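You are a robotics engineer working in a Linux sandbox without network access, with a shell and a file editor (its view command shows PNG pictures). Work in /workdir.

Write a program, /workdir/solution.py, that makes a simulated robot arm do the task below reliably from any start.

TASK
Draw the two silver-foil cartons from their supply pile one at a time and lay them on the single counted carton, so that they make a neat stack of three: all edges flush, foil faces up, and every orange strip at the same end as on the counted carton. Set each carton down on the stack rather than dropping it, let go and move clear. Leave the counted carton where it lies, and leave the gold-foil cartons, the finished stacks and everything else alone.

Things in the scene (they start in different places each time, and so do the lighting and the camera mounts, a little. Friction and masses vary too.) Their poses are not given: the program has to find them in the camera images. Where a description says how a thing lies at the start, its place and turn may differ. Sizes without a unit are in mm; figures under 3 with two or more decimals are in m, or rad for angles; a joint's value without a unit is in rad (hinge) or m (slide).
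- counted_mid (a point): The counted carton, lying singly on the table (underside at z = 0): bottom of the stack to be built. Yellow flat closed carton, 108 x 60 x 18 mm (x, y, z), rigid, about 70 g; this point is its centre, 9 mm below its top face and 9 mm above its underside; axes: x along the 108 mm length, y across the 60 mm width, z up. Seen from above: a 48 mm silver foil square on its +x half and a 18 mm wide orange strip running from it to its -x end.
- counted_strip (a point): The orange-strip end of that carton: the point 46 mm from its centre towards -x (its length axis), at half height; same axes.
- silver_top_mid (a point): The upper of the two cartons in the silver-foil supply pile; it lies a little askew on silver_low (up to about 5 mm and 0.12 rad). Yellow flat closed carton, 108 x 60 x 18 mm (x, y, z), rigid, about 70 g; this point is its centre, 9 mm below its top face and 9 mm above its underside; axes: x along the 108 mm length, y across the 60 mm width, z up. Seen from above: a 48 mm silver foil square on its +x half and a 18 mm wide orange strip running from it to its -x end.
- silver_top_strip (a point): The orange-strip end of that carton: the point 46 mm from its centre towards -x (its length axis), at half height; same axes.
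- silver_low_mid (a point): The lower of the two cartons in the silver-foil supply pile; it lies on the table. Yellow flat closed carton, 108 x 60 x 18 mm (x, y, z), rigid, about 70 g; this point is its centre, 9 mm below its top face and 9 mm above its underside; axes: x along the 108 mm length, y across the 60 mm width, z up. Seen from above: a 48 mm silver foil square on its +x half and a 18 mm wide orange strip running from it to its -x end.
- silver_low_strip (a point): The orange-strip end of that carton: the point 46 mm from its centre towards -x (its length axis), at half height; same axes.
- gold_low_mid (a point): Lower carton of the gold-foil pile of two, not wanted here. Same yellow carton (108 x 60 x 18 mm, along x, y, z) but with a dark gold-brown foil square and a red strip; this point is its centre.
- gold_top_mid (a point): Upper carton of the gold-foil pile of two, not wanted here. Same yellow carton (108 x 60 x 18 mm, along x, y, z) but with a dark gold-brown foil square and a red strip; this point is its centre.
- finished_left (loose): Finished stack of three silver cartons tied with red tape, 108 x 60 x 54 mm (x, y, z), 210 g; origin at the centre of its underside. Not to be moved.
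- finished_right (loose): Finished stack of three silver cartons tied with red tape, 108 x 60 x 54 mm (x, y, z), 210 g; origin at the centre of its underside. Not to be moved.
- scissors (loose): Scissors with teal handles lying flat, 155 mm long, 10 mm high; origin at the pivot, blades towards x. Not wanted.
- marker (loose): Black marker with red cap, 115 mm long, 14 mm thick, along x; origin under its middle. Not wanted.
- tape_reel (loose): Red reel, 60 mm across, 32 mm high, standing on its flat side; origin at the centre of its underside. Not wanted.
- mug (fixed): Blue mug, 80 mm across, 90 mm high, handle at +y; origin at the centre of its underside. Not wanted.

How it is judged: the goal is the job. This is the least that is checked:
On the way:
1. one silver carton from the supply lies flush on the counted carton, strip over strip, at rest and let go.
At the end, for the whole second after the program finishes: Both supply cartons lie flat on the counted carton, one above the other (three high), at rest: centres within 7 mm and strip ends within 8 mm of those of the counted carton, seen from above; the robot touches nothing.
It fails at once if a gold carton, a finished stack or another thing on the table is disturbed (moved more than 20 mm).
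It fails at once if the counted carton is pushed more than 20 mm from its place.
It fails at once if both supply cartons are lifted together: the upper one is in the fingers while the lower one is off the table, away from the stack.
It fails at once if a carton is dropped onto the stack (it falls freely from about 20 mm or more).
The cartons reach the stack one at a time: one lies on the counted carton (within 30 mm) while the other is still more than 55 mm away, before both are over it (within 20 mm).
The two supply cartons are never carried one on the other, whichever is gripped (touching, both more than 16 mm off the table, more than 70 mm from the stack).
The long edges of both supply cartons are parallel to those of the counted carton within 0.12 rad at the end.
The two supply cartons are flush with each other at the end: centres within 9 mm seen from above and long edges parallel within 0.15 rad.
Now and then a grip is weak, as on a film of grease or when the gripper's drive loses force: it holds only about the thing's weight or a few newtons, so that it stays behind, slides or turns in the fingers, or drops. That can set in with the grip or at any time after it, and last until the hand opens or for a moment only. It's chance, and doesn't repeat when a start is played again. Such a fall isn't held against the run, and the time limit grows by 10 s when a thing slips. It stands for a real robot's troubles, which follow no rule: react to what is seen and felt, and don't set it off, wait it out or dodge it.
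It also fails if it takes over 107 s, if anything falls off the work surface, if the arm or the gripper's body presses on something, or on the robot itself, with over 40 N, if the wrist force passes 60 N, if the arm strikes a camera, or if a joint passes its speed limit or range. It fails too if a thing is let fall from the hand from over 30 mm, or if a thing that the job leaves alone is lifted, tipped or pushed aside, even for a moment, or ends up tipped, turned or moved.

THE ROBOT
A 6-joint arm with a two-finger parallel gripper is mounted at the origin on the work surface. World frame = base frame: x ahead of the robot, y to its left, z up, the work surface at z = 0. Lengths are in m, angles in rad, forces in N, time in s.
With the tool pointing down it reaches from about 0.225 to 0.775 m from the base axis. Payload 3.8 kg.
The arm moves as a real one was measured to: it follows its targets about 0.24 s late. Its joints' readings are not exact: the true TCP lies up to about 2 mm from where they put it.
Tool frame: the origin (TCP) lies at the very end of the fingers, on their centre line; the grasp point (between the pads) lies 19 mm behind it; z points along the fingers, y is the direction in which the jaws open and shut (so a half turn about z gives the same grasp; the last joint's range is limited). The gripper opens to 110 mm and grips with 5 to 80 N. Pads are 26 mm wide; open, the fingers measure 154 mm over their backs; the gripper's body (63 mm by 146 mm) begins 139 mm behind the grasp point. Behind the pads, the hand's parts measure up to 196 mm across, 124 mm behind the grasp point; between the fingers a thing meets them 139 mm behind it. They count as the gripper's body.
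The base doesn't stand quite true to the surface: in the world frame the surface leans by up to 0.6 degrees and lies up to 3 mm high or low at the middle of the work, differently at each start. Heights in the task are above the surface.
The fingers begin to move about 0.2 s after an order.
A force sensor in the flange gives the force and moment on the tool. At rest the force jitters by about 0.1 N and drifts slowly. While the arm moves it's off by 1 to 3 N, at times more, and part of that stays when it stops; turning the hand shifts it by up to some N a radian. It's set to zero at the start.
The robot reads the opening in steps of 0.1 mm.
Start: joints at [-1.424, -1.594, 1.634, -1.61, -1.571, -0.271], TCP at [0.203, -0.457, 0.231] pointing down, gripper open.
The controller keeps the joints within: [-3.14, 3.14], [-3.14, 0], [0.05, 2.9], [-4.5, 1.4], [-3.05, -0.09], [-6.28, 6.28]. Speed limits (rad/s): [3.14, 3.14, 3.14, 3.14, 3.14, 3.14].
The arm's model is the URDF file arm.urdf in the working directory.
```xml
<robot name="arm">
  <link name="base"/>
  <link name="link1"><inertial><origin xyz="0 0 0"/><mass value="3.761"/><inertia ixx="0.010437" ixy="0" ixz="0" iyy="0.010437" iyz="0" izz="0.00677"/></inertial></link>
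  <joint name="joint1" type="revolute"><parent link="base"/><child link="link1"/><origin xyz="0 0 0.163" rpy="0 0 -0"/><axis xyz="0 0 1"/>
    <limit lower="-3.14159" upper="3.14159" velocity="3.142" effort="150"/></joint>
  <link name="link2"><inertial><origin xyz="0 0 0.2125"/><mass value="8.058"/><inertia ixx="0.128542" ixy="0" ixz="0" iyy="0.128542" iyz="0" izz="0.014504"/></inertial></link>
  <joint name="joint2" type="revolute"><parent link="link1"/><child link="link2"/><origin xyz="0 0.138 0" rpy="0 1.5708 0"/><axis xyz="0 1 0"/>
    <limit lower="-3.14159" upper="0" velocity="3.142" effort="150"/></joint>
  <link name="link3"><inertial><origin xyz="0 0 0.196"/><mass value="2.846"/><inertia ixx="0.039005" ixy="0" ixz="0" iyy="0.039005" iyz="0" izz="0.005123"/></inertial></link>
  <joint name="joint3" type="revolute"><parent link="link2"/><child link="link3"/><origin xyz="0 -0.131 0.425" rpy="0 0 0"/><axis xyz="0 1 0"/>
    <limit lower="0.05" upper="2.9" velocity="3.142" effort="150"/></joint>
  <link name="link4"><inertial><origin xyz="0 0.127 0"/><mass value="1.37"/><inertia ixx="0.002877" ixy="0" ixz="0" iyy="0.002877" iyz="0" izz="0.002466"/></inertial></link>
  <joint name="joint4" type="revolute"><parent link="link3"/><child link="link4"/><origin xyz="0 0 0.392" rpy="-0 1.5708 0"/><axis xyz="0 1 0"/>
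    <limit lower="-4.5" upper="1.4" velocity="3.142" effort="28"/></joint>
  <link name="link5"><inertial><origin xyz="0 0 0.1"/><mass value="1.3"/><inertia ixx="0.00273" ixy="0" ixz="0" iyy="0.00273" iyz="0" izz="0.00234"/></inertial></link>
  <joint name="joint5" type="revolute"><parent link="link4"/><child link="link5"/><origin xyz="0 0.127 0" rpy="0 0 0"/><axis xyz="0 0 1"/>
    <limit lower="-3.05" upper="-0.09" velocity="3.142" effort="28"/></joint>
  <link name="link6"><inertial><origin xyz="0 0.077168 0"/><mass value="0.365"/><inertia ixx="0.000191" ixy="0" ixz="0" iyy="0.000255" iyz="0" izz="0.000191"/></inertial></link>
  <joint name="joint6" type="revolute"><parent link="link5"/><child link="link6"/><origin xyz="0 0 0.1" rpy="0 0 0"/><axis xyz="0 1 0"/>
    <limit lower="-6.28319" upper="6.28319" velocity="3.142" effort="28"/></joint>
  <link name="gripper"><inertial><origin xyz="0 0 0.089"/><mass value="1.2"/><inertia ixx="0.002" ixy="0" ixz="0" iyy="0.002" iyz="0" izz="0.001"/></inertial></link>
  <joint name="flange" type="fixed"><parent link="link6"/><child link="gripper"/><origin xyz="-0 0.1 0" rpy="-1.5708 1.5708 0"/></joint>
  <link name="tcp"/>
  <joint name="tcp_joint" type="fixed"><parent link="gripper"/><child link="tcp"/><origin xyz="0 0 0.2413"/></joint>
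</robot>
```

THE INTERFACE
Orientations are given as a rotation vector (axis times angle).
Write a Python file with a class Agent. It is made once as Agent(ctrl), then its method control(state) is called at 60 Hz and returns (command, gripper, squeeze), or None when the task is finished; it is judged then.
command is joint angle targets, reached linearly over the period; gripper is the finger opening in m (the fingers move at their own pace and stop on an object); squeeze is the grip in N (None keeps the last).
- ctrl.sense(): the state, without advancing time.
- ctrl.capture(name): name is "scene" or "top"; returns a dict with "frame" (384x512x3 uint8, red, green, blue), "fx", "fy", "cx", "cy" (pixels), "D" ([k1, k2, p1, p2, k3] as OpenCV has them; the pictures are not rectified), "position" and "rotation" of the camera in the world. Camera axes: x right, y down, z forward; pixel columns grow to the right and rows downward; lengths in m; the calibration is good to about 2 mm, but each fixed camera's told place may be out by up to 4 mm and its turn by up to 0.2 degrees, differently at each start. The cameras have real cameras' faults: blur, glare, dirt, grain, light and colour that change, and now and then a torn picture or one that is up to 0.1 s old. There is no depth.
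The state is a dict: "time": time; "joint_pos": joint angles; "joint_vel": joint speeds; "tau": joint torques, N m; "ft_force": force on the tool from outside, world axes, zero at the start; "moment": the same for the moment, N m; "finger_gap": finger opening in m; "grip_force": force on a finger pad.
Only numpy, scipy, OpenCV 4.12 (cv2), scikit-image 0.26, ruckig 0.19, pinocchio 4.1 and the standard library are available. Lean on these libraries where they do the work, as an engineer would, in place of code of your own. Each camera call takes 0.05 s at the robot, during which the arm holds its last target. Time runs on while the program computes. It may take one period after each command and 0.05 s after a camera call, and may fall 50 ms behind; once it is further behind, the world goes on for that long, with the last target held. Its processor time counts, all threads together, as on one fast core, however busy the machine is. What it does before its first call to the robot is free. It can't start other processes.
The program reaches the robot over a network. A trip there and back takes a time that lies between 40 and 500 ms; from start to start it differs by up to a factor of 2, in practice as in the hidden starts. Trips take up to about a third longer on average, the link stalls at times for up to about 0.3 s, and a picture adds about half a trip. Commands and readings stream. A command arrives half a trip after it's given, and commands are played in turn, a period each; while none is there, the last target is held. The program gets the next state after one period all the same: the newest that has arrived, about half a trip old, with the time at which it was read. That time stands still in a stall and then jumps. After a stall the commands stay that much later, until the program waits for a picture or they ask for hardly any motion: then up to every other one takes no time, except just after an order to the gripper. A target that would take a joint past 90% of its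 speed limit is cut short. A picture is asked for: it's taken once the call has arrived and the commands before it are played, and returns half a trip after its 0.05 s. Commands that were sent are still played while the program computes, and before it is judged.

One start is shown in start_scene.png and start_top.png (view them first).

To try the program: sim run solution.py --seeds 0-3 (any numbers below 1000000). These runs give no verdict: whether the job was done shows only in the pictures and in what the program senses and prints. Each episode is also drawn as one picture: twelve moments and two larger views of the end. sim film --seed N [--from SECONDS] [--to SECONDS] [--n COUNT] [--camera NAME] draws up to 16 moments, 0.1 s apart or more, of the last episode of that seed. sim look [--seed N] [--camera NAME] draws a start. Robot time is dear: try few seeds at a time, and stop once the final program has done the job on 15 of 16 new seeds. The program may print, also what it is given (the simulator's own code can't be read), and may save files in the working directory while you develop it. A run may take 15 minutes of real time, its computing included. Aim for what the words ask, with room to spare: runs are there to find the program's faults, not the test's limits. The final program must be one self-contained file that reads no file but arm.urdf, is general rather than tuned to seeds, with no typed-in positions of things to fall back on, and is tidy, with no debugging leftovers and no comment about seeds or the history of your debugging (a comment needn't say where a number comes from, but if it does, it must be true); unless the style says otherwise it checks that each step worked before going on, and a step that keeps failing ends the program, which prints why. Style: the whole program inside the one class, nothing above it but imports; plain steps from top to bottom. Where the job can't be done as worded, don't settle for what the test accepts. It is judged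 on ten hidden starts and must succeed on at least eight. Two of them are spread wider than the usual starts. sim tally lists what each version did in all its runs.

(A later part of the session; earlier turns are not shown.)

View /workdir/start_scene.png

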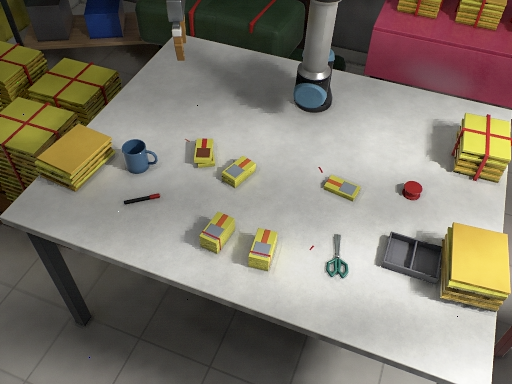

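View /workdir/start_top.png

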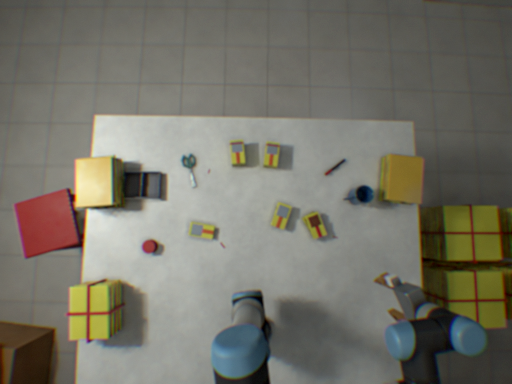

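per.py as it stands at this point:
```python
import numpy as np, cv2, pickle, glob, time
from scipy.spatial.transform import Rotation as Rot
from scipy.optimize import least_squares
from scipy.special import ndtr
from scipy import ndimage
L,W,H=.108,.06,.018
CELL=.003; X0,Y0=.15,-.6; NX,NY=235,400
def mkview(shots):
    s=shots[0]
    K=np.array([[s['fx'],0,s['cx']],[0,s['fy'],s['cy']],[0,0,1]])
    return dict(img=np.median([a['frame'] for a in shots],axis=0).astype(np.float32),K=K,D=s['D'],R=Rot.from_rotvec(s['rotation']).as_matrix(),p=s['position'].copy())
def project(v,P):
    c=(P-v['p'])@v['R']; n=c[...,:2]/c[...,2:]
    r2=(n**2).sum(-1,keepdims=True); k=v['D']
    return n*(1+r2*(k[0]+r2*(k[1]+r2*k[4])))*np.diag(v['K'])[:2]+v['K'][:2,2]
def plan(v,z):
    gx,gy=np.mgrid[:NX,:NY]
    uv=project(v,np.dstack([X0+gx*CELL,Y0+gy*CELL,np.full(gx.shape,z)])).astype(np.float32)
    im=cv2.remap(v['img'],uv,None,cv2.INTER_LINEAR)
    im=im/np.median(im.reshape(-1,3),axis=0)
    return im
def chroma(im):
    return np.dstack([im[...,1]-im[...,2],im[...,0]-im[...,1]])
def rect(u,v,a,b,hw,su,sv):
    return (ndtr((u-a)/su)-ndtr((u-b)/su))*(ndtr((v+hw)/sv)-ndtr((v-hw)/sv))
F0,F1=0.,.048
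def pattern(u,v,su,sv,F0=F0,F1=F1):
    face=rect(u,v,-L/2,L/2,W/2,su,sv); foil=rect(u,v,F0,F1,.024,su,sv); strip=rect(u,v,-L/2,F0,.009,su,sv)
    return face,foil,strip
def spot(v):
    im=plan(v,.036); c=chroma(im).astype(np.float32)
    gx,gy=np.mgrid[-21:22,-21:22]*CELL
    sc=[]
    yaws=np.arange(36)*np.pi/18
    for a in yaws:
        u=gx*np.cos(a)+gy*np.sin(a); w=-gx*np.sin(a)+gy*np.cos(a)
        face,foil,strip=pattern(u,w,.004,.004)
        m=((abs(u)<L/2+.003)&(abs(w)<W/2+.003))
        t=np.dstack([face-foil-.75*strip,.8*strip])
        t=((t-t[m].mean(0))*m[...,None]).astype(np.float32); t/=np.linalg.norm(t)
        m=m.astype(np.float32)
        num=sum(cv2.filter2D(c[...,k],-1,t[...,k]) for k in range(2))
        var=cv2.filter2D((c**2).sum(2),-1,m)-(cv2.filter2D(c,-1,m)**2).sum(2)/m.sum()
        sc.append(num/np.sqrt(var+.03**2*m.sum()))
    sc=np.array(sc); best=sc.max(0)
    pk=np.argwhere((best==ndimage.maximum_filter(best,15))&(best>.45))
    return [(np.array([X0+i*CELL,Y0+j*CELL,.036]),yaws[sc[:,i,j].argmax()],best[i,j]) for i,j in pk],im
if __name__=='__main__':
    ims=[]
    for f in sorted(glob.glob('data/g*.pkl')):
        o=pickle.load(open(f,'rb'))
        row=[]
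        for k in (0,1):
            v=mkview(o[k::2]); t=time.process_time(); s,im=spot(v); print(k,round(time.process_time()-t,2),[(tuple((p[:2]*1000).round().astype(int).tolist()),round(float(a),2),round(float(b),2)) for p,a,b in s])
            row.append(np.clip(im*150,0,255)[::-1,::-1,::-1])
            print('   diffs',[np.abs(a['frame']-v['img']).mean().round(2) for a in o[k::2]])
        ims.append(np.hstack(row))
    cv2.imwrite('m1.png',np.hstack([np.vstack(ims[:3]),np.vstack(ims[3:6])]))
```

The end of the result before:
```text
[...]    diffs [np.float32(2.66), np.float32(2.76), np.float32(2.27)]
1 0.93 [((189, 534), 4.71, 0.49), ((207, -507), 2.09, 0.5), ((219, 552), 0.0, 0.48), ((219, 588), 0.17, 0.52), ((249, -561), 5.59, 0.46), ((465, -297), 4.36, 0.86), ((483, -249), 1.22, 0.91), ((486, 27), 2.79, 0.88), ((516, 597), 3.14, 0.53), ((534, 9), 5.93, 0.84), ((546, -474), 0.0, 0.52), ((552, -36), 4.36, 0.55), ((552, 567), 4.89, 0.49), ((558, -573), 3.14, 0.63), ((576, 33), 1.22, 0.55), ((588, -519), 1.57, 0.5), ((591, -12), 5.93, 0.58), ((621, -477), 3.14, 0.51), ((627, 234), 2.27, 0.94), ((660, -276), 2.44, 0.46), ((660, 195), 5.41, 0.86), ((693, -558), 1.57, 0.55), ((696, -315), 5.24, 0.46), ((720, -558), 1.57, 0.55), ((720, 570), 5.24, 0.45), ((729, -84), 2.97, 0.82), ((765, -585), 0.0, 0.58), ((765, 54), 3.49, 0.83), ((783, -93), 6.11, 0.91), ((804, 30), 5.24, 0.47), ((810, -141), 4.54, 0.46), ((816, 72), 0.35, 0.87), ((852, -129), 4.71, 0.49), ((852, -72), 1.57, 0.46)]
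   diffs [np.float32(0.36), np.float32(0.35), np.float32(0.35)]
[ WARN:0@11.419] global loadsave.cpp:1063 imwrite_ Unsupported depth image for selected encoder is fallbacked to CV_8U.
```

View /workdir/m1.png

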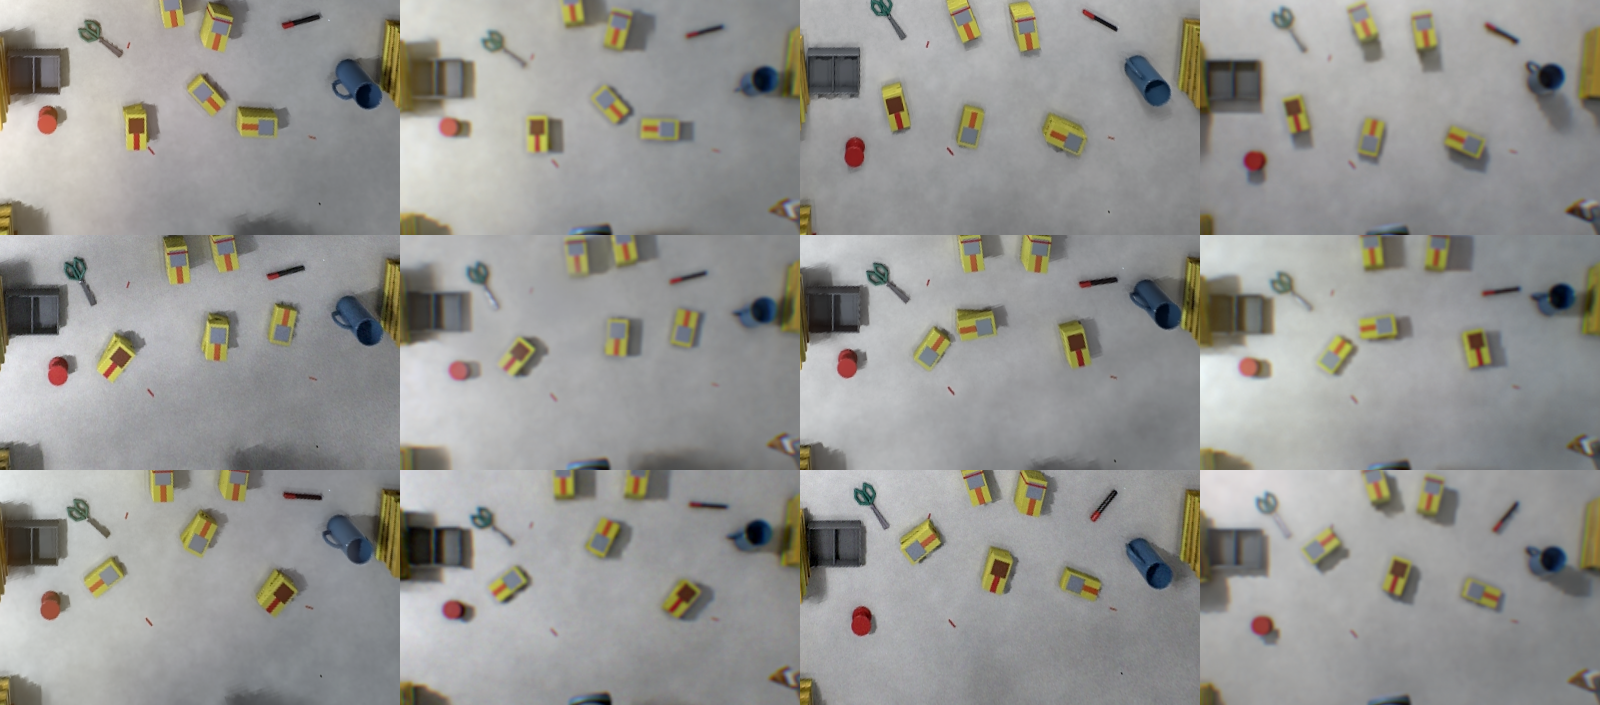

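```bash
cd /workdir; cat > per2.py <<'E'
from per import *
def patch(v,pose,margin=.004):
    R=Rot.from_euler('ZYX',pose[3:6]).as_matrix()
    cs=np.array([[a*(L/2+margin),b*(W/2+margin),0] for a,b in((1,1),(1,-1),(-1,-1),(-1,1))])@R.T+pose[:3]
    m=np.zeros(v['img'].shape[:2],np.uint8); cv2.fillConvexPoly(m,(project(v,cs)*16).round().astype(np.int32),1,shift=4)
    r,c=np.nonzero(m)
    n=cv2.undistortPoints(np.c_[c,r].astype(float)[:,None],v['K'],v['D'])[:,0]
    return np.c_[n,np.ones(len(n))]@v['R'].T, v['img'][r,c]
def explain(v,pt,pose,blur,F0=F0,F1=F1):
    rays,col=pt
    R=Rot.from_euler('ZYX',pose[3:6]).as_matrix()
    o=(v['p']-pose[:3])@R; d=rays@R
    t=-o[2]/d[:,2]; u=o[0]+t*d[:,0]; w=o[1]+t*d[:,1]
    A=R.T@v['R'][:,:2]; dm=d.mean(0)
    J=(A[:2]-np.outer(dm[:2]/dm[2],A[2]))*t.mean()/v['K'][0,0]
    su,sv=blur*np.linalg.norm(J,axis=1)
    face,foil,strip=pattern(u,w,su,sv,F0,F1)
    ang=np.arctan2(w/W,u/L)[:,None]-np.arange(12)*np.pi/6
    hat=np.maximum(0,1-abs((ang+np.pi)%(2*np.pi)-np.pi)/(np.pi/6))
    B=np.c_[face-foil-strip,foil,strip,hat*(1-face)[:,None]]
    k=np.linalg.solve(B.T@B+1e-3*np.eye(15),B.T@col)
    return (col-B@k)/k[0,:2].mean(),k[:3]
def fit(views,pose,free,blur,geom=False):
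    pose=np.array(pose,float); blur=np.array(blur,float); g=np.array([F0,F1])
    for _ in range(2):
        pts=[patch(v,pose) for v in views]
        def res(x):
            pose[free]=x[:len(free)]; blur[:]=x[len(free):len(free)+len(views)]
            if geom: g[:]=x[-2:]
            return np.concatenate([explain(v,p,pose,b,*g)[0].ravel() for v,p,b in zip(views,pts,blur)])
        x0=np.r_[pose[free],blur,g if geom else []]
        r=least_squares(res,x0,x_scale=np.r_[np.array([.001]*3+[.02]*3)[free],[.2]*len(views),[.001]*2*geom],loss='soft_l1',f_scale=.05,max_nfev=15,ftol=1e-3); res(r.x)
    ex=[explain(v,p,pose,b) for v,p,b in zip(views,pts,blur)]
    return pose,blur,[np.sqrt((e[0]**2).mean()) for e in ex],[e[1] for e in ex],g
if __name__=='__main__':
  np.set_printoptions(precision=3,suppress=True,linewidth=200)
  for f in sorted(glob.glob('data/g*.pkl')):
    o=pickle.load(open(f,'rb')); S,T=mkview(o[0::2]),mkview(o[1::2]); print(f)
    for p,a,s in spot(T)[0]:
        if s<.7: continue
        t0=time.process_time()
        pose,b,r,k,_=fit([T],[*p,a,0,0],[0,1,3],[1.2])
        print(f'{s:.2f}',pose[:4],b,np.array(r),(k[0]/k[0][0,:2].mean()).ravel(),round(time.process_time()-t0,2))
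        if r[0]>.05: continue
        ray=pose[:3]-T['p']; ray/=ray[2]
        c=[np.r_[pose[:3]+ray*dz+[0,dy,0],pose[3:]] for dz in np.arange(-.03,.036,.005) for dy in (-.006,0,.006)]
        c=min(c,key=lambda q:(explain(S,patch(S,q),q,1.)[0]**2).mean())
        ps,b,r,k,g=fit([S],c,[0,1,3],[1.],True)
        pj,bj,rj,_,_=fit([S,T],c,[0,1,2,3,4,5],[1.,1.2])
        print('      S',ps[:4],b,np.array(r),g*1000,(k[0]/k[0][0,:2].mean())[1],'J',pj,np.array(rj),round(time.process_time()-t0,2))
E
OMP_NUM_THREADS=1 python per2.py
```

```text
data/g1799221768037563329.pkl
0.87 [0.402 0.193 0.036 3.284] [7.079] [0.01] [ 0.743  1.257  0.496 -0.079 -0.211  0.093 -0.599 -1.726 -1.075] 0.05
      S [0.409 0.187 0.041 3.415] [9.545] [0.018] [-42.456  49.624] [-0.382 -0.826 -0.231] J [ 0.402  0.188  0.026  2.982 -0.041  0.512] [0.014 0.015] 0.26
0.80 [0.448 0.186 0.036 0.003] [1.066] [0.039] [0.982 1.018 0.395 0.577 0.398 0.227 0.817 0.358 0.275] 0.01
      S [0.452 0.188 0.031 0.013] [0.257] [0.102] [-4.154 42.83 ] [0.647 0.422 0.196] J [ 0.448  0.188  0.03   0.015 -0.054  0.033] [0.062 0.041] 0.15
0.93 [ 0.466 -0.179  0.036  4.674] [1.042] [0.041] [0.992 1.008 0.364 0.643 0.682 0.72  0.979 0.504 0.327] 0.02
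      S [ 0.467 -0.182  0.031  4.677] [0.473] [0.064] [-3.369 45.648] [0.66  0.681 0.692] J [ 0.467 -0.18   0.03   4.666  0.014  0.009] [0.062 0.041] 0.14
0.85 [ 0.448 -0.11   0.036  1.935] [7.377] [0.014] [ 0.978  1.022  1.111 -0.076  0.081  0.256 -1.091 -1.568 -2.321] 0.05
      S [ 0.458 -0.103  0.071  1.525] [6.485] [0.019] [-3.034 53.409] [0.34  0.282 0.561] J [ 0.458 -0.108  0.065  1.665  0.071 -0.125] [0.017 0.025] 0.32
0.86 [ 0.491 -0.066  0.036  4.127] [7.118] [0.008] [ 1.039  0.961  0.144 -0.183 -0.118  0.2   -1.528 -1.623 -0.587] 0.04
      S [ 0.502 -0.065  0.071  3.805] [1.977] [0.043] [ 1.1   54.443] [0.979 0.938 0.899] J [ 0.496 -0.074  0.07   4.318 -0.896 -0.312] [0.041 0.01 ] 0.33
0.94 [ 0.539 -0.033  0.036  0.749] [1.019] [0.037] [1.001 0.999 0.35  0.705 0.729 0.752 0.934 0.464 0.276] 0.02
      S [ 0.547 -0.028  0.016  0.75 ] [0.48] [0.082] [-6.518 40.903] [0.788 0.766 0.737] J [ 0.541 -0.032  0.014  0.739 -0.049 -0.016] [0.059 0.035] 0.15
0.83 [ 0.707 -0.037  0.036  2.882] [6.014] [0.015] [ 1.146  0.854  0.319 -0.007  0.105  0.302 -1.217 -1.013 -0.799] 0.03
      S [ 0.705 -0.043  0.041  2.871] [1.789] [0.058] [-2.48 53.91] [0.937 0.892 0.929] J [ 0.717 -0.032  0.043  3.129  0.394  0.205] [0.01  0.012] 0.28
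0.89 [ 0.769 -0.055  0.036  6.035] [0.946] [0.052] [1.001 0.999 0.357 0.685 0.656 0.7   0.994 0.496 0.301] 0.01
0.82 [0.778 0.079 0.036 3.548] [6.737] [0.009] [ 1.07   0.93   0.545 -0.184 -0.109  0.081 -1.474 -1.465 -1.33 ] 0.04
      S [0.777 0.072 0.046 3.508] [13.526] [0.026] [-29.301  41.767] [-0.085 -1.137 -0.305] J [ 0.773  0.085  0.036  3.463 -0.303  0.196] [0.012 0.01 ] 0.34
0.73 [0.842 0.084 0.036 0.148] [1.047] [0.052] [0.998 1.002 0.364 0.665 0.629 0.658 0.919 0.467 0.296] 0.02
data/g1799221768583962847.pkl
0.86 [0.456 0.29  0.036 2.131] [9.034] [0.012] [ 1.049  0.951  0.442 -0.281 -0.421  0.02  -0.817 -0.564 -0.573] 0.05
      S [0.449 0.289 0.061 2.278] [11.126] [0.018] [-36.684  45.836] [-0.313 -0.752  0.09 ] J [ 0.459  0.277  0.061  2.13   0.028 -0.242] [0.013 0.014] 0.3
0.71 [0.486 0.253 0.036 5.586] [1.015] [0.044] [0.979 1.021 0.512 0.579 0.425 0.309 0.833 0.465 0.451] 0.01
      S [0.488 0.251 0.056 5.594] [0.325] [0.092] [-3.143 43.985] [0.559 0.389 0.236] J [ 0.485  0.252  0.055  5.623 -0.056  0.038] [0.061 0.036] 0.18
0.85 [ 0.481 -0.044  0.036  2.977] [6.052] [0.015] [ 1.126  0.874 -0.551 -0.014  0.097  0.492 -1.024 -0.875  0.974] 0.03
      S [ 0.484 -0.043  0.046  3.144] [10.339] [0.019] [-36.897  46.941] [-0.297 -0.7    0.101] J [ 0.489 -0.039  0.042  3.111 -0.021 -0.096] [0.013 0.009] 0.31
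0.93 [ 0.543 -0.053  0.036 -0.057] [1.094] [0.035] [0.988 1.012 0.419 0.687 0.728 0.755 0.923 0.492 0.333] 0.02
      S [ 0.548 -0.048  0.056 -0.057] [0.494] [0.082] [-4.537 43.859] [0.703 0.748 0.731] J [ 0.54  -0.051  0.049 -0.047 -0.046  0.078] [0.067 0.04 ] 0.18
0.91 [ 0.578 -0.257  0.036  2.926] [1.09] [0.041] [0.984 1.016 0.363 0.676 0.726 0.763 0.937 0.466 0.309] 0.02
      S [ 0.578 -0.253  0.036  2.935] [0.713] [0.07] [-3.336 45.946] [0.649 0.692 0.71 ] J [ 0.578 -0.256  0.032  2.935  0.02  -0.028] [0.066 0.043] 0.15
0.85 [ 0.63  -0.261  0.036  5.661] [7.491] [0.011] [ 0.913  1.087 -0.631 -0.145 -0.118  0.53  -0.949 -1.705  0.472] 0.05
      S [ 0.632 -0.253  0.006  5.548] [6.961] [0.022] [-6.059 54.717] [0.048 0.093 0.251] J [ 0.626 -0.266  0.019  5.599 -0.536  0.343] [0.011 0.013] 0.3
0.82 [0.731 0.072 0.036 3.482] [7.443] [0.009] [ 1.043  0.957  0.075 -0.122 -0.024  0.317 -1.153 -1.291 -0.255] 0.05
      S [0.723 0.063 0.066 3.302] [12.049] [0.023] [-40.303  47.06 ] [-0.224 -0.604  0.49 ] J [ 0.72   0.072  0.052  3.402 -0.436  0.218] [0.009 0.009] 0.33
0.82 [ 0.766 -0.084  0.036  3.289] [6.402] [0.01] [ 1.135  0.865  0.563 -0.137 -0.031  0.118 -1.427 -1.174 -1.167] 0.04
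      S [ 0.761 -0.083  0.061  3.495] [11.564] [0.016] [-44.106  49.417] [-0.424 -0.465  0.438] J [ 0.757 -0.073  0.05   3.255 -0.722  0.283] [0.01  0.009] 0.37
0.86 [0.794 0.069 0.036 0.109] [0.978] [0.051] [0.992 1.008 0.503 0.678 0.662 0.672 0.914 0.589 0.485] 0.01
0.87 [ 0.829 -0.075  0.036  0.187] [1.018] [0.055] [0.991 1.009 0.37  0.649 0.63  0.68  0.931 0.469 0.307] 0.01
data/g1799221768696189950.pkl
0.85 [ 0.438 -0.209  0.036  2.535] [7.316] [0.008] [ 0.746  1.254  0.741 -0.161 -0.265 -0.089 -0.869 -2.039 -1.505] 0.05
      S [ 0.45  -0.207  0.051  2.167] [7.496] [0.014] [ 1.58  49.796] [-0.084 -0.209 -0.068] J [ 0.43  -0.209  0.025  2.757  0.238 -0.047] [0.011 0.008] 0.31
0.82 [ 0.465 -0.246  0.036  5.548] [0.971] [0.047] [0.989 1.011 0.27  0.495 0.267 0.137 0.837 0.224 0.163] 0.02
      S [ 0.468 -0.24   0.036  5.57 ] [0.297] [0.109] [-3.846 43.688] [0.579 0.358 0.169] J [ 0.463 -0.241  0.032  5.634 -0.068  0.03 ] [0.078 0.059] 0.2
0.84 [0.489 0.316 0.036 2.49 ] [6.745] [0.014] [ 0.941  1.059 -0.03  -0.063 -0.004  0.392 -0.686 -1.638 -0.663] 0.04
      S [0.488 0.303 0.071 2.553] [7.06] [0.03] [-60.684  57.953] [1.199 1.166 1.354] J [ 0.485  0.305  0.09   2.549  0.598 -0.212] [0.015 0.016] 0.3
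0.91 [0.51  0.28  0.036 5.389] [1.184] [0.048] [0.995 1.005 0.349 0.635 0.667 0.679 0.917 0.432 0.279] 0.01
      S [0.511 0.286 0.021 5.389] [0.78] [0.055] [-4.186 45.178] [0.732 0.741 0.692] J [ 0.51   0.286  0.021  5.402 -0.035 -0.017] [0.051 0.055] 0.14
0.89 [ 0.656 -0.012  0.036  2.667] [0.982] [0.04] [1.009 0.991 0.28  0.655 0.697 0.703 0.924 0.416 0.217] 0.02
      S [ 0.654 -0.003  0.041  2.68 ] [0.796] [0.067] [-3.841 43.365] [0.75  0.753 0.711] J [ 0.653 -0.009  0.035  2.659 -0.005 -0.035] [0.073 0.056] 0.17
0.85 [ 0.703 -0.026  0.036  5.464] [7.006] [0.014] [ 0.912  1.088 -0.468 -0.088 -0.035  0.521 -0.912 -1.829  0.041] 0.04
      S [ 0.702 -0.031  0.046  5.39 ] [11.512] [0.015] [ 5.156 65.035] [-0.547 -0.452  0.061] J [ 0.702 -0.032  0.024  5.201  0.233 -0.567] [0.006 0.014] 0.32
0.82 [0.77  0.114 0.036 3.364] [6.752] [0.008] [ 1.072  0.928  0.5   -0.188 -0.093  0.096 -1.549 -1.568 -1.309] 0.04
      S [0.768 0.111 0.051 3.162] [1.713] [0.063] [-0.386 54.321] [0.985 0.968 0.959] J [ 0.767  0.117  0.041  3.322 -0.169  0.   ] [0.011 0.009] 0.35
0.81 [ 0.771 -0.101  0.036  3.007] [6.473] [0.011] [ 1.177  0.823  0.737 -0.145 -0.018  0.081 -1.646 -1.264 -1.696] 0.04
      S [ 0.777 -0.095  0.046  3.17 ] [9.206] [0.009] [-21.241  49.596] [-0.065 -0.114  0.101] J [ 0.772 -0.102  0.029  3.119 -0.405  0.167] [0.01 0.01] 0.35
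0.89 [0.832 0.109 0.036 0.031] [0.97] [0.054] [1.009 0.991 0.302 0.657 0.622 0.634 0.939 0.436 0.241] 0.01
0.85 [ 0.834 -0.114  0.036  6.136] [0.938] [0.053] [1.009 0.991 0.291 0.636 0.589 0.592 0.956 0.428 0.229] 0.01
data/g1799221768794079744.pkl
0.93 [ 0.429 -0.195  0.036  4.31 ] [0.981] [0.037] [0.978 1.022 0.345 0.643 0.69  0.739 0.931 0.475 0.278] 0.01
      S [ 0.429 -0.204  0.031  4.304] [0.618] [0.061] [-2.988 46.477] [0.634 0.691 0.718] J [ 0.428 -0.2    0.028  4.324 -0.037  0.008] [0.074 0.048] 0.13
0.92 [0.445 0.085 0.036 2.895] [1.038] [0.04] [0.981 1.019 0.375 0.682 0.728 0.76  0.969 0.538 0.351] 0.02
      S [0.442 0.081 0.011 2.91 ] [0.687] [0.063] [-3.731 46.049] [0.655 0.718 0.76 ] J [0.448 0.082 0.016 2.923 0.038 0.011] [0.059 0.054] 0.13
0.85 [ 0.456 -0.145  0.036  1.093] [6.327] [0.016] [ 1.066  0.934  0.111  0.058  0.142  0.469 -1.032 -1.132 -0.676] 0.04
      S [ 0.465 -0.136  0.026  0.949] [8.357] [0.011] [ 5.525 45.429] [-0.192 -0.083  0.118] J [ 0.458 -0.137  0.022  1.105  0.104 -0.145] [0.016 0.019] 0.26
0.83 [0.448 0.298 0.036 3.379] [7.425] [0.01] [ 1.153  0.847  0.249 -0.447 -0.318  0.019 -1.403 -1.111 -0.64 ] 0.04
      S [0.441 0.269 0.071 3.518] [0.651] [0.024] [-31.256  45.772] [1.002 1.02  1.012] J [ 0.447  0.289  0.058  3.349  0.409 -0.114] [0.025 0.009] 0.32
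0.84 [0.495 0.083 0.036 5.77 ] [7.475] [0.012] [ 0.91   1.09  -0.264 -0.069 -0.017  0.454 -1.006 -1.822 -0.234] 0.04
      S [0.479 0.091 0.056 6.074] [10.607] [0.032] [-38.802  44.037] [-0.247  0.247  1.151] J [ 0.486  0.104  0.085  5.529  0.267 -0.963] [0.013 0.02 ] 0.32
0.76 [0.508 0.313 0.036 0.257] [1.388] [0.047] [0.948 1.052 0.373 0.536 0.354 0.24  0.793 0.226 0.23 ] 0.02
      S [0.515 0.309 0.031 0.25 ] [0.268] [0.124] [-4.657 42.96 ] [0.566 0.369 0.195] J [ 0.518  0.308  0.038  0.242 -0.043 -0.03 ] [0.075 0.012] 0.21
0.85 [ 0.698 -0.073  0.036  3.365] [7.019] [0.008] [ 1.011  0.989  0.335 -0.302 -0.257 -0.027 -1.459 -1.574 -0.719] 0.04
      S [ 0.716 -0.071  0.071  3.417] [10.375] [0.008] [-17.931  50.444] [-0.263 -0.15   0.249] J [ 0.699 -0.073  0.046  3.288  0.556 -0.079] [0.012 0.009] 0.28
0.83 [0.734 0.078 0.036 3.56 ] [6.749] [0.008] [ 1.063  0.937  0.678 -0.291 -0.217 -0.104 -1.471 -1.403 -1.256] 0.03
      S [0.726 0.078 0.036 3.518] [11.134] [0.008] [-46.833  49.907] [-0.374 -0.263  0.24 ] J [ 0.732  0.078  0.038  3.333 -0.437 -0.213] [0.006 0.008] 0.29
0.92 [ 0.764 -0.075  0.036  0.163] [1.062] [0.041] [0.982 1.018 0.39  0.722 0.715 0.738 0.9   0.493 0.305] 0.01
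      S [ 0.765 -0.08   0.046  0.167] [0.584] [0.104] [-5.103 42.646] [0.73  0.696 0.703] J [ 0.772 -0.075  0.061  0.182 -0.084  0.011] [0.09  0.013] 0.18
0.93 [0.792 0.111 0.036 0.399] [1.031] [0.038] [0.983 1.017 0.449 0.759 0.76  0.773 0.938 0.56  0.406] 0.01
      S [0.794 0.106 0.046 0.399] [0.655] [0.109] [-5.322 42.617] [0.721 0.692 0.703] J [ 0.799  0.107  0.059  0.395 -0.084 -0.016] [0.094 0.015] 0.21
data/g1799221772645357655.pkl
0.85 [ 0.458 -0.238  0.036  3.523] [7.361] [0.007] [ 0.946  1.054  0.271 -0.201 -0.206  0.075 -1.309 -1.709 -0.66 ] 0.04
      S [ 0.613 -0.139  0.071  4.119] [36.118] [0.018] [-799.912  429.338] [0.491 0.903 1.69 ] J [ 0.458 -0.24   0.071  3.442  0.224 -0.036] [0.029 0.011] 0.29
0.91 [0.497 0.193 0.036 2.496] [1.253] [0.042] [1.004 0.996 0.308 0.76  0.737 0.687 0.934 0.475 0.252] 0.02
      S [0.496 0.2   0.026 2.514] [0.707] [0.074] [-3.59  44.423] [0.708 0.732 0.763] J [ 0.496  0.197  0.023  2.519  0.025 -0.017] [0.066 0.04 ] 0.15
0.78 [ 0.513 -0.235  0.036  0.199] [1.109] [0.043] [0.998 1.002 0.308 0.525 0.281 0.157 0.793 0.213 0.178] 0.01
      S [ 0.518 -0.233  0.041  0.222] [0.253] [0.12] [-4.993 42.659] [0.582 0.371 0.196] J [ 0.512 -0.235  0.039  0.228 -0.04   0.044] [0.062 0.043] 0.16
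0.81 [0.542 0.169 0.036 5.414] [6.904] [0.009] [ 0.961  1.039  0.301 -0.112 -0.073  0.232 -1.282 -1.738 -1.06 ] 0.04
      S [0.556 0.137 0.071 5.641] [7.656] [0.067] [-59.253  58.206] [0.416 0.675 1.717] J [ 0.531  0.159  0.07   5.385 -0.245 -0.339] [0.025 0.012] 0.32
0.84 [0.586 0.11  0.036 1.721] [7.282] [0.011] [ 0.81   1.19   0.724 -0.058 -0.112  0.047 -0.832 -1.943 -1.731] 0.04
      S [0.592 0.113 0.006 1.719] [6.886] [0.016] [-14.484  53.812] [0.061 0.053 0.004] J [ 0.575  0.102 -0.019  1.389 -0.333  0.23 ] [0.008 0.013] 0.34
0.91 [0.578 0.069 0.036 4.869] [0.952] [0.035] [1.021 0.979 0.318 0.7   0.681 0.661 0.975 0.514 0.273] 0.01
      S [0.578 0.068 0.041 4.882] [0.494] [0.063] [-2.885 45.717] [0.674 0.7   0.722] J [ 0.577  0.069  0.04   4.872  0.002 -0.02 ] [0.057 0.037] 0.15
0.81 [ 0.752 -0.099  0.036  2.935] [6.532] [0.01] [ 1.101  0.899  0.675 -0.122 -0.048  0.098 -1.491 -1.393 -1.622] 0.04
      S [ 0.759 -0.097  0.051  3.094] [9.539] [0.01] [-3.4  53.49] [-0.119 -0.136  0.246] J [ 0.752 -0.102  0.036  3.098 -0.037  0.196] [0.011 0.011] 0.34
0.80 [0.754 0.082 0.036 3.526] [6.635] [0.008] [ 1.07   0.93   0.512 -0.18  -0.123  0.064 -1.565 -1.533 -1.3  ] 0.03
      S [0.759 0.078 0.051 3.437] [11.423] [0.016] [-44.926  50.12 ] [-0.195 -0.391  0.123] J [ 0.752  0.084  0.036  3.456 -0.435 -0.138] [0.012 0.008] 0.34
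0.87 [ 0.812 -0.115  0.036  6.149] [0.97] [0.053] [1.014 0.986 0.308 0.674 0.603 0.603 0.955 0.44  0.243] 0.01
0.87 [0.816 0.084 0.036 0.116] [1.06] [0.05] [1.016 0.984 0.299 0.703 0.628 0.611 0.966 0.471 0.244] 0.01
data/g1799221773194517622.pkl
0.86 [ 0.472 -0.307  0.036  4.166] [7.327] [0.009] [ 1.044  0.956 -0.31  -0.181 -0.077  0.377 -1.486 -1.61   0.229] 0.03
      S [ 0.472 -0.307  0.071  4.13 ] [3.267] [0.071] [25.968 26.938] [0.954 0.895 0.802] J [ 0.466 -0.299  0.054  4.125  0.513  0.397] [0.013 0.009] 0.23
0.91 [ 0.483 -0.249  0.036  1.197] [1.236] [0.047] [0.962 1.038 0.394 0.689 0.759 0.857 0.869 0.442 0.331] 0.01
      S [ 0.487 -0.253  0.016  1.209] [0.47] [0.097] [-7.067 40.683] [0.716 0.742 0.692] J [ 0.484 -0.258  0.015  1.173 -0.069  0.036] [0.071 0.048] 0.13
0.88 [0.483 0.029 0.036 3.143] [7.11] [0.009] [ 0.976  1.024  0.404 -0.185 -0.169  0.078 -1.392 -1.645 -0.891] 0.04
      S [0.478 0.032 0.071 3.288] [5.031] [0.108] [-87.467  81.769] [1.279 1.334 1.15 ] J [ 0.477  0.035  0.087  2.981 -0.498  0.146] [0.015 0.011] 0.3
0.84 [0.534 0.008 0.036 5.943] [1.033] [0.038] [0.958 1.042 0.424 0.533 0.385 0.272 0.787 0.318 0.295] 0.01
      S [0.538 0.004 0.036 5.963] [0.262] [0.117] [-4.587 43.112] [0.56  0.359 0.173] J [ 0.536  0.006  0.038  5.968 -0.023  0.025] [0.07  0.056] 0.15
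0.94 [0.628 0.235 0.036 2.23 ] [1.065] [0.037] [0.963 1.037 0.516 0.692 0.764 0.848 0.897 0.545 0.451] 0.02
      S [0.624 0.235 0.036 2.251] [0.57] [0.082] [-3.341 45.387] [0.683 0.713 0.713] J [ 0.627  0.234  0.039  2.254  0.018 -0.025] [0.078 0.039] 0.17
0.86 [0.665 0.2   0.036 4.998] [7.099] [0.009] [ 0.902  1.098  0.332 -0.12  -0.116  0.168 -1.137 -1.769 -0.919] 0.04
      S [0.659 0.205 0.006 4.994] [10.738] [0.01] [ 1.619 43.134] [-0.174 -0.132 -0.112] J [ 0.668  0.206  0.003  4.938 -0.136  0.262] [0.01 0.01] 0.31
0.82 [ 0.719 -0.077  0.036  3.161] [6.553] [0.008] [ 1.029  0.971  0.711 -0.14  -0.085  0.046 -1.534 -1.575 -1.485] 0.04
      S [ 0.689 -0.08   0.071  3.21 ] [9.981] [0.023] [-37.143  51.429] [ 0.27  -0.025 -0.744] J [ 0.704 -0.073  0.091  3.1   -0.231  0.393] [0.014 0.011] 0.32
0.83 [0.749 0.055 0.036 3.717] [6.613] [0.006] [ 1.002  0.998  0.639 -0.254 -0.239 -0.106 -1.537 -1.585 -1.166] 0.04
      S [0.741 0.017 0.071 4.128] [2.888] [0.04] [-56.422 -24.004] [1.02  1.007 0.941] J [0.741 0.051 0.074 3.81  0.066 0.397] [0.032 0.008] 0.31
0.91 [ 0.783 -0.095  0.036  6.055] [0.975] [0.05] [0.972 1.028 0.439 0.683 0.696 0.781 0.918 0.527 0.38 ] 0.01
0.87 [0.818 0.073 0.036 0.307] [0.971] [0.044] [0.971 1.029 0.472 0.691 0.707 0.789 0.917 0.542 0.408] 0.01
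      S [0.817 0.072 0.056 0.314] [0.47] [0.109] [-5.383 42.605] [0.741 0.686 0.658] J [ 0.812  0.07   0.053  0.313 -0.061  0.017] [0.095 0.047] 0.15
```

```bash
cd /workdir; sed -i 's/^F0,F1=.*/F0,F1=-.003,.045/' per.py; cat > per3.py <<'E'
from per2 import *
np.set_printoptions(precision=3,suppress=True,linewidth=200)
def fit2(views,pose,free,blur,mg=.004):
    pose=np.array(pose,float)
    for _ in range(2):
        pts=[patch(v,pose,mg) for v in views]
        def res(x):
            pose[free]=x
            return np.concatenate([explain(v,p,pose,b)[0].ravel() for v,p,b in zip(views,pts,blur)])
        r=least_squares(res,pose[free],x_scale=np.array([.001]*3+[.02]*3)[free],loss='soft_l1',f_scale=.05,max_nfev=15,ftol=1e-3); res(r.x)
    ex=[explain(v,p,pose,b) for v,p,b in zip(views,pts,blur)]
    return pose,np.array([np.sqrt((e[0]**2).mean()) for e in ex]),[e[1] for e in ex]
tiles=[]
for f in sorted(glob.glob('data/g*.pkl')):
    o=pickle.load(open(f,'rb')); S,T=mkview(o[0::2]),mkview(o[1::2]); print(f)
    raw=S['img']; S['img']=cv2.GaussianBlur(raw,(0,0),.7)
    for p,a,s in spot(T)[0]:
        if s<.7: continue
        pose,r,k=fit2([T],[*p,a,0,0],[0,1,3],[1.05])
        print(f'{s:.2f}',pose[:4],r,(k[0]/k[0][0,:2].mean()).ravel())
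        if k[0][0,2]/k[0][0,1]>.6 or r[0]>.07: continue
        ray=pose[:3]-T['p']; ray/=ray[2]
        c=[np.r_[pose[:3]+ray*dz+[0,dy,0],pose[3:]] for dz in np.arange(-.03,.036,.005) for dy in (-.006,0,.006)]
        c=min(c,key=lambda q:(explain(S,patch(S,q),q,1.)[0]**2).mean())
        ps,b,r,k,g=fit([S],c,[0,1,3],[1.],True)
        ps,r,k=fit2([S],c,[0,1,3],[.9])
        one=[]
        for sh in o[0::2]:
            S1=mkview([sh]); S1['img']=cv2.GaussianBlur(S1['img'],(0,0),.7); one.append(fit2([S1],c,[0,1,3],[.9])[0][[0,1,3]])
        print('      S',ps[:4],b,r,g*1000,'dyaw',round(ps[3]-pose[3],3),'sd',np.std(one,0)*1000, 'tilt',fit2([S],ps,[0,1,3,4,5],[.9])[0][4:])
E
OMP_NUM_THREADS=1 python per3.py
```

```text
data/g1799221768037563329.pkl
0.83 [0.393 0.186 0.036 3.137] [0.052] [0.992 1.008 0.488 0.852 0.839 0.805 0.87  0.393 0.245]
      S [0.395 0.187 0.031 3.158] [1.477] [0.063] [-1.928 54.176] dyaw 0.02 sd [0.006 0.003 0.146] tilt [ 0.028 -0.063]
0.82 [0.451 0.186 0.036 0.001] [0.034] [0.982 1.018 0.384 0.573 0.394 0.229 0.819 0.35  0.266]
      S [0.451 0.188 0.031 0.01 ] [0.695] [0.038] [-4.355 42.507] dyaw 0.01 sd [0.022 0.009 0.302] tilt [-0.019  0.01 ]
0.94 [ 0.466 -0.182  0.036  4.675] [0.04] [0.992 1.008 0.354 0.645 0.683 0.725 0.982 0.491 0.322]
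      S [ 0.467 -0.182  0.031  4.674] [1.028] [0.031] [-3.958 46.02 ] dyaw -0.001 sd [0.005 0.008 0.039] tilt [-0.004  0.005]
0.81 [ 0.469 -0.122  0.036  1.522] [0.064] [0.992 1.008 0.465 0.901 0.898 0.848 1.01  0.524 0.256]
      S [ 0.452 -0.086  0.071  1.454] [8.812] [0.034] [96.75  56.475] dyaw -0.068 sd [0.16  0.138 3.8  ] tilt [-0.585 -0.151]
0.83 [ 0.499 -0.072  0.036  3.95 ] [0.098] [1.    1.    0.446 0.79  0.791 0.786 0.986 0.482 0.228]
0.95 [ 0.54  -0.031  0.036  0.746] [0.029] [1.    1.    0.344 0.691 0.714 0.744 0.937 0.456 0.263]
      S [ 0.545 -0.03   0.016  0.75 ] [0.97] [0.036] [-7.084 40.585] dyaw 0.004 sd [0.004 0.016 0.472] tilt [-0.033  0.001]
0.77 [ 0.699 -0.037  0.036  2.89 ] [0.069] [1.002 0.998 0.481 0.996 0.986 0.946 0.967 0.597 0.295]
      S [ 0.7   -0.045  0.036  2.895] [1.869] [0.061] [-2.122 53.553] dyaw 0.005 sd [0.016 0.005 0.329] tilt [ 0.041 -0.02 ]
0.89 [ 0.771 -0.056  0.036  6.034] [0.051] [0.998 1.002 0.347 0.677 0.648 0.703 0.992 0.471 0.294]
      S [ 0.765 -0.054  0.051  6.038] [1.097] [0.064] [-4.663 44.746] dyaw 0.003 sd [0.001 0.007 0.017] tilt [-0.014  0.015]
0.76 [0.788 0.076 0.036 3.28 ] [0.089] [0.995 1.005 0.442 0.748 0.713 0.579 0.93  0.461 0.226]
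0.73 [0.844 0.084 0.036 0.146] [0.051] [0.998 1.002 0.367 0.664 0.627 0.662 0.926 0.464 0.288]
      S [0.838 0.086 0.056 0.16 ] [1.007] [0.06] [-4.698 43.862] dyaw 0.014 sd [0.012 0.009 0.344] tilt [-0.009  0.012]
data/g1799221768583962847.pkl
0.83 [0.444 0.288 0.036 2.425] [0.044] [0.985 1.015 0.601 0.921 0.929 0.89  0.861 0.471 0.408]
      S [0.444 0.287 0.056 2.456] [1.868] [0.059] [-2.526 54.116] dyaw 0.031 sd [0.129 0.097 5.443] tilt [-0.01  -0.086]
0.82 [ 0.488 -0.05   0.036  3.089] [0.054] [0.99  1.01  0.51  0.862 0.876 0.858 0.956 0.513 0.292]
      S [ 0.491 -0.045  0.056  3.066] [10.233] [0.06] [-41.768  49.956] dyaw -0.023 sd [0.044 0.035 1.206] tilt [-0.061 -0.125]
0.76 [0.488 0.251 0.036 5.587] [0.038] [0.976 1.024 0.488 0.57  0.417 0.308 0.822 0.44  0.432]
      S [0.487 0.251 0.056 5.588] [0.782] [0.034] [-3.439 44.06 ] dyaw 0.001 sd [0.143 0.051 2.231] tilt [-0.011  0.026]
0.94 [ 0.546 -0.053  0.036 -0.057] [0.034] [0.99  1.01  0.414 0.689 0.729 0.759 0.935 0.497 0.323]
      S [ 0.543 -0.05   0.051 -0.065] [1.067] [0.043] [-5.67  42.912] dyaw -0.007 sd [0.102 0.129 3.158] tilt [0.    0.047]
0.94 [ 0.576 -0.256  0.036  2.926] [0.034] [0.985 1.015 0.353 0.672 0.72  0.761 0.944 0.464 0.292]
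      S [ 0.574 -0.256  0.031  2.934] [1.072] [0.042] [-2.965 46.422] dyaw 0.008 sd [0.074 0.023 0.539] tilt [-0.006 -0.039]
0.82 [ 0.631 -0.268  0.036  6.095] [0.057] [0.983 1.017 0.471 0.877 0.898 0.895 0.975 0.482 0.251]
      S [ 0.64  -0.266  0.016  6.388] [8.393] [0.135] [-51.279  52.799] dyaw 0.293 sd [ 0.54   1.019 20.448] tilt [-0.396 -0.545]
0.77 [0.739 0.063 0.036 3.243] [0.053] [0.99  1.01  0.58  0.832 0.834 0.743 0.93  0.584 0.429]
      S [0.729 0.064 0.071 3.247] [7.303] [0.066] [-22.862  56.128] dyaw 0.003 sd [0.13  0.117 3.428] tilt [ 0.007 -0.055]
0.76 [ 0.775 -0.086  0.036  3.375] [0.088] [0.985 1.015 0.458 0.759 0.759 0.659 0.958 0.47  0.23 ]
0.87 [0.796 0.069 0.036 0.107] [0.05] [0.991 1.009 0.492 0.668 0.653 0.67  0.908 0.57  0.477]
      S [0.785 0.071 0.071 0.117] [1.1] [0.06] [-4.804 44.894] dyaw 0.01 sd [0.057 0.082 2.708] tilt [-0.009  0.011]
0.84 [ 0.831 -0.075  0.036  0.187] [0.054] [0.991 1.009 0.37  0.646 0.627 0.684 0.938 0.46  0.298]
      S [ 0.821 -0.068  0.071  0.204] [1.167] [0.062] [-4.633 45.101] dyaw 0.017 sd [0.056 0.055 1.833] tilt [-0.014  0.013]
data/g1799221768696189950.pkl
0.80 [ 0.419 -0.203  0.036  2.381] [0.078] [0.997 1.003 0.417 1.005 0.996 0.94  0.847 0.274 0.15 ]
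0.83 [ 0.467 -0.247  0.036  5.549] [0.043] [0.983 1.017 0.267 0.481 0.253 0.134 0.824 0.189 0.151]
      S [ 0.468 -0.239  0.036  5.563] [0.758] [0.04] [-4.166 43.614] dyaw 0.013 sd [0.032 0.02  0.45 ] tilt [-0.004  0.025]
0.81 [0.477 0.323 0.036 2.208] [0.058] [1.    1.    0.466 0.997 0.987 0.958 0.94  0.451 0.222]
      S [0.465 0.309 0.071 2.134] [3.226] [0.012] [-20.273  78.08 ] dyaw -0.075 sd [ 0.605  2.206 27.276] tilt [ 0.294 -0.48 ]
0.94 [0.511 0.278 0.036 5.382] [0.042] [0.998 1.002 0.35  0.647 0.679 0.688 0.947 0.457 0.27 ]
      S [0.51  0.286 0.021 5.383] [1.094] [0.031] [-4.254 45.114] dyaw 0.001 sd [0.062 0.059 1.161] tilt [-0.014 -0.006]
0.93 [ 0.654 -0.011  0.036  2.672] [0.034] [1.007 0.993 0.258 0.639 0.68  0.697 0.916 0.388 0.192]
      S [ 0.655 -0.004  0.041  2.68 ] [1.183] [0.036] [-3.334 43.768] dyaw 0.008 sd [0.032 0.05  0.944] tilt [ 0.028 -0.053]
0.82 [ 0.705 -0.036  0.036  5.832] [0.071] [1.003 0.997 0.382 0.96  0.952 0.922 0.943 0.402 0.145]
0.77 [0.779 0.108 0.036 3.156] [0.107] [1.001 0.999 0.403 0.779 0.751 0.612 0.93  0.398 0.152]
0.75 [ 0.779 -0.106  0.036  2.991] [0.099] [1.    1.    0.38  0.814 0.793 0.645 0.946 0.391 0.125]
0.84 [ 0.836 -0.115  0.036  6.136] [0.053] [1.006 0.994 0.285 0.624 0.577 0.594 0.954 0.402 0.218]
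      S [ 0.827 -0.105  0.056  6.151] [1.05] [0.063] [-4.608 44.008] dyaw 0.015 sd [0.007 0.007 0.306] tilt [-0.011  0.038]
0.89 [0.835 0.109 0.036 0.031] [0.052] [1.008 0.992 0.296 0.647 0.613 0.636 0.937 0.415 0.232]
      S [0.827 0.114 0.061 0.038] [1.065] [0.059] [-4.757 43.566] dyaw 0.007 sd [0.007 0.022 0.505] tilt [-0.017  0.046]
data/g1799221768794079744.pkl
0.94 [ 0.428 -0.198  0.036  4.313] [0.035] [0.975 1.025 0.336 0.636 0.682 0.739 0.931 0.452 0.271]
      S [ 0.429 -0.205  0.031  4.302] [1.046] [0.032] [-3.338 46.202] dyaw -0.012 sd [0.021 0.017 0.426] tilt [-0.003  0.016]
0.94 [0.443 0.085 0.036 2.896] [0.035] [0.981 1.019 0.361 0.682 0.725 0.769 0.977 0.528 0.332]
      S [0.442 0.08  0.011 2.913] [1.051] [0.033] [-3.883 45.979] dyaw 0.017 sd [0.078 0.01  0.375] tilt [-0.002  0.008]
0.80 [ 0.452 -0.139  0.036  1.196] [0.068] [0.98  1.02  0.481 0.993 1.021 1.026 0.893 0.479 0.205]
      S [ 0.46  -0.127  0.021  1.093] [6.639] [0.094] [-13.171  52.498] dyaw -0.103 sd [ 0.582  0.091 11.559] tilt [-0.489 -0.388]
0.79 [0.457 0.299 0.036 3.42 ] [0.075] [0.971 1.029 0.489 0.589 0.591 0.622 0.917 0.353 0.22 ]
0.81 [0.5   0.072 0.036 6.064] [0.064] [0.981 1.019 0.506 1.016 1.046 1.046 0.941 0.511 0.251]
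      S [0.514 0.053 0.011 5.819] [5.356] [0.091] [-37.668 244.655] dyaw -0.245 sd [ 0.544  3.772 79.423] tilt [-0.573  0.439]
0.77 [0.511 0.313 0.036 0.25 ] [0.045] [0.962 1.038 0.403 0.568 0.387 0.26  0.831 0.3   0.238]
      S [0.513 0.308 0.031 0.249] [0.688] [0.046] [-4.254 43.016] dyaw -0.001 sd [0.029 0.006 0.214] tilt [-0.034 -0.002]
0.80 [ 0.709 -0.082  0.036  3.243] [0.069] [0.981 1.019 0.461 0.522 0.523 0.483 0.997 0.56  0.286]
      S [ 0.708 -0.089  0.046  3.313] [10.452] [0.095] [-46.656  50.098] dyaw 0.07 sd [0.181 0.304 7.925] tilt [0.508 0.105]
0.78 [0.741 0.09  0.036 3.51 ] [0.062] [0.979 1.021 0.51  0.535 0.541 0.463 1.02  0.619 0.392]
      S [0.74  0.083 0.046 3.536] [11.213] [0.111] [-46.717  49.824] dyaw 0.026 sd [0.018 0.072 2.129] tilt [ 0.497 -0.149]
0.93 [ 0.766 -0.075  0.036  0.165] [0.038] [0.984 1.016 0.395 0.713 0.706 0.733 0.901 0.487 0.29 ]
      S [ 0.764 -0.08   0.046  0.164] [1.12] [0.063] [-5.369 42.36 ] dyaw -0.0 sd [0.084 0.006 0.761] tilt [-0.041  0.   ]
0.93 [0.794 0.112 0.036 0.398] [0.035] [0.983 1.017 0.45  0.749 0.75  0.768 0.94  0.55  0.392]
      S [0.792 0.105 0.046 0.399] [1.105] [0.065] [-5.543 42.595] dyaw 0.001 sd [0.029 0.014 0.077] tilt [-0.036 -0.003]
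data/g1799221772645357655.pkl
0.80 [ 0.455 -0.248  0.036  3.367] [0.081] [1.016 0.984 0.426 0.895 0.843 0.846 0.841 0.261 0.156]
0.93 [0.495 0.195 0.036 2.501] [0.038] [1.011 0.989 0.328 0.772 0.748 0.69  0.96  0.513 0.25 ]
      S [0.496 0.199 0.026 2.517] [1.13] [0.041] [-3.113 44.74 ] dyaw 0.016 sd [0.109 0.067 1.509] tilt [ 0.009 -0.03 ]
0.80 [ 0.516 -0.235  0.036  0.2  ] [0.039] [0.999 1.001 0.309 0.526 0.282 0.161 0.805 0.227 0.174]
      S [ 0.516 -0.233  0.041  0.22 ] [0.657] [0.041] [-5.247 42.397] dyaw 0.02 sd [0.145 0.056 0.729] tilt [-0.008  0.019]
0.77 [0.549 0.158 0.036 5.727] [0.078] [1.024 0.976 0.437 1.043 0.961 0.883 0.952 0.554 0.242]
0.80 [0.571 0.123 0.036 1.656] [0.067] [1.02  0.98  0.404 1.062 0.983 0.9   0.985 0.497 0.207]
      S [0.582 0.129 0.006 1.867] [10.722] [0.124] [-45.299  51.804] dyaw 0.211 sd [0.18  0.439 6.912] tilt [-0.737  0.706]
0.94 [0.578 0.066 0.036 4.868] [0.03] [1.018 0.982 0.295 0.692 0.674 0.665 0.968 0.486 0.25 ]
      S [0.578 0.067 0.041 4.877] [1.015] [0.031] [-3.375 45.823] dyaw 0.009 sd [0.108 0.022 1.444] tilt [-0.008 -0.019]
0.74 [ 0.757 -0.107  0.036  3.01 ] [0.095] [1.012 0.988 0.393 0.863 0.772 0.647 0.944 0.412 0.145]
0.74 [0.761 0.078 0.036 3.242] [0.102] [1.016 0.984 0.377 0.821 0.732 0.601 0.96  0.455 0.164]
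0.82 [ 0.815 -0.115  0.036  6.151] [0.053] [1.011 0.989 0.306 0.667 0.596 0.606 0.956 0.421 0.234]
      S [ 0.809 -0.111  0.056  6.166] [0.966] [0.064] [-5.168 43.836] dyaw 0.015 sd [0.102 0.094 2.195] tilt [0.002 0.021]
0.81 [0.818 0.084 0.036 0.118] [0.049] [1.016 0.984 0.303 0.703 0.628 0.616 0.98  0.473 0.237]
      S [0.811 0.086 0.056 0.133] [0.938] [0.063] [-4.976 44.257] dyaw 0.015 sd [0.042 0.07  1.601] tilt [0.011 0.006]
data/g1799221773194517622.pkl
0.82 [ 0.462 -0.302  0.036  4.339] [0.092] [0.968 1.032 0.558 0.837 0.915 1.036 0.906 0.475 0.276]
0.95 [ 0.484 -0.247  0.036  1.201] [0.043] [0.967 1.033 0.409 0.691 0.759 0.851 0.879 0.467 0.317]
      S [ 0.486 -0.257  0.016  1.212] [0.99] [0.041] [-6.657 41.157] dyaw 0.011 sd [0.062 0.02  2.159] tilt [-0.034  0.03 ]
0.84 [0.474 0.03  0.036 2.809] [0.098] [0.967 1.033 0.587 0.92  0.99  1.072 0.786 0.358 0.288]
0.86 [0.536 0.008 0.036 5.943] [0.033] [0.957 1.043 0.417 0.523 0.375 0.27  0.786 0.308 0.287]
      S [0.537 0.005 0.036 5.961] [0.699] [0.039] [-4.826 42.943] dyaw 0.019 sd [0.031 0.014 0.433] tilt [-0.006  0.009]
0.95 [0.626 0.237 0.036 2.231] [0.032] [0.964 1.036 0.519 0.689 0.76  0.847 0.906 0.548 0.447]
      S [0.624 0.235 0.036 2.253] [1.058] [0.05] [-2.862 45.841] dyaw 0.022 sd [0.053 0.045 0.995] tilt [-0.016 -0.017]
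0.82 [0.666 0.187 0.036 5.381] [0.062] [0.967 1.033 0.638 0.96  1.02  1.074 0.893 0.58  0.428]
0.76 [ 0.73  -0.084  0.036  2.983] [0.108] [0.968 1.032 0.483 0.745 0.773 0.702 0.94  0.518 0.339]
0.77 [0.767 0.055 0.036 3.499] [0.085] [0.967 1.033 0.545 0.515 0.531 0.479 0.973 0.571 0.371]
0.91 [ 0.785 -0.095  0.036  6.057] [0.049] [0.971 1.029 0.432 0.675 0.687 0.783 0.919 0.51  0.368]
      S [ 0.78  -0.096  0.051  6.059] [0.991] [0.069] [-4.763 43.894] dyaw 0.001 sd [0.034 0.031 0.491] tilt [0.001 0.016]
0.83 [0.82  0.073 0.036 0.306] [0.043] [0.97  1.03  0.466 0.68  0.695 0.787 0.918 0.526 0.396]
      S [0.815 0.072 0.056 0.317] [1.017] [0.064] [-6.363 41.663] dyaw 0.011 sd [0.088 0.061 0.127] tilt [-0.031  0.001]
```

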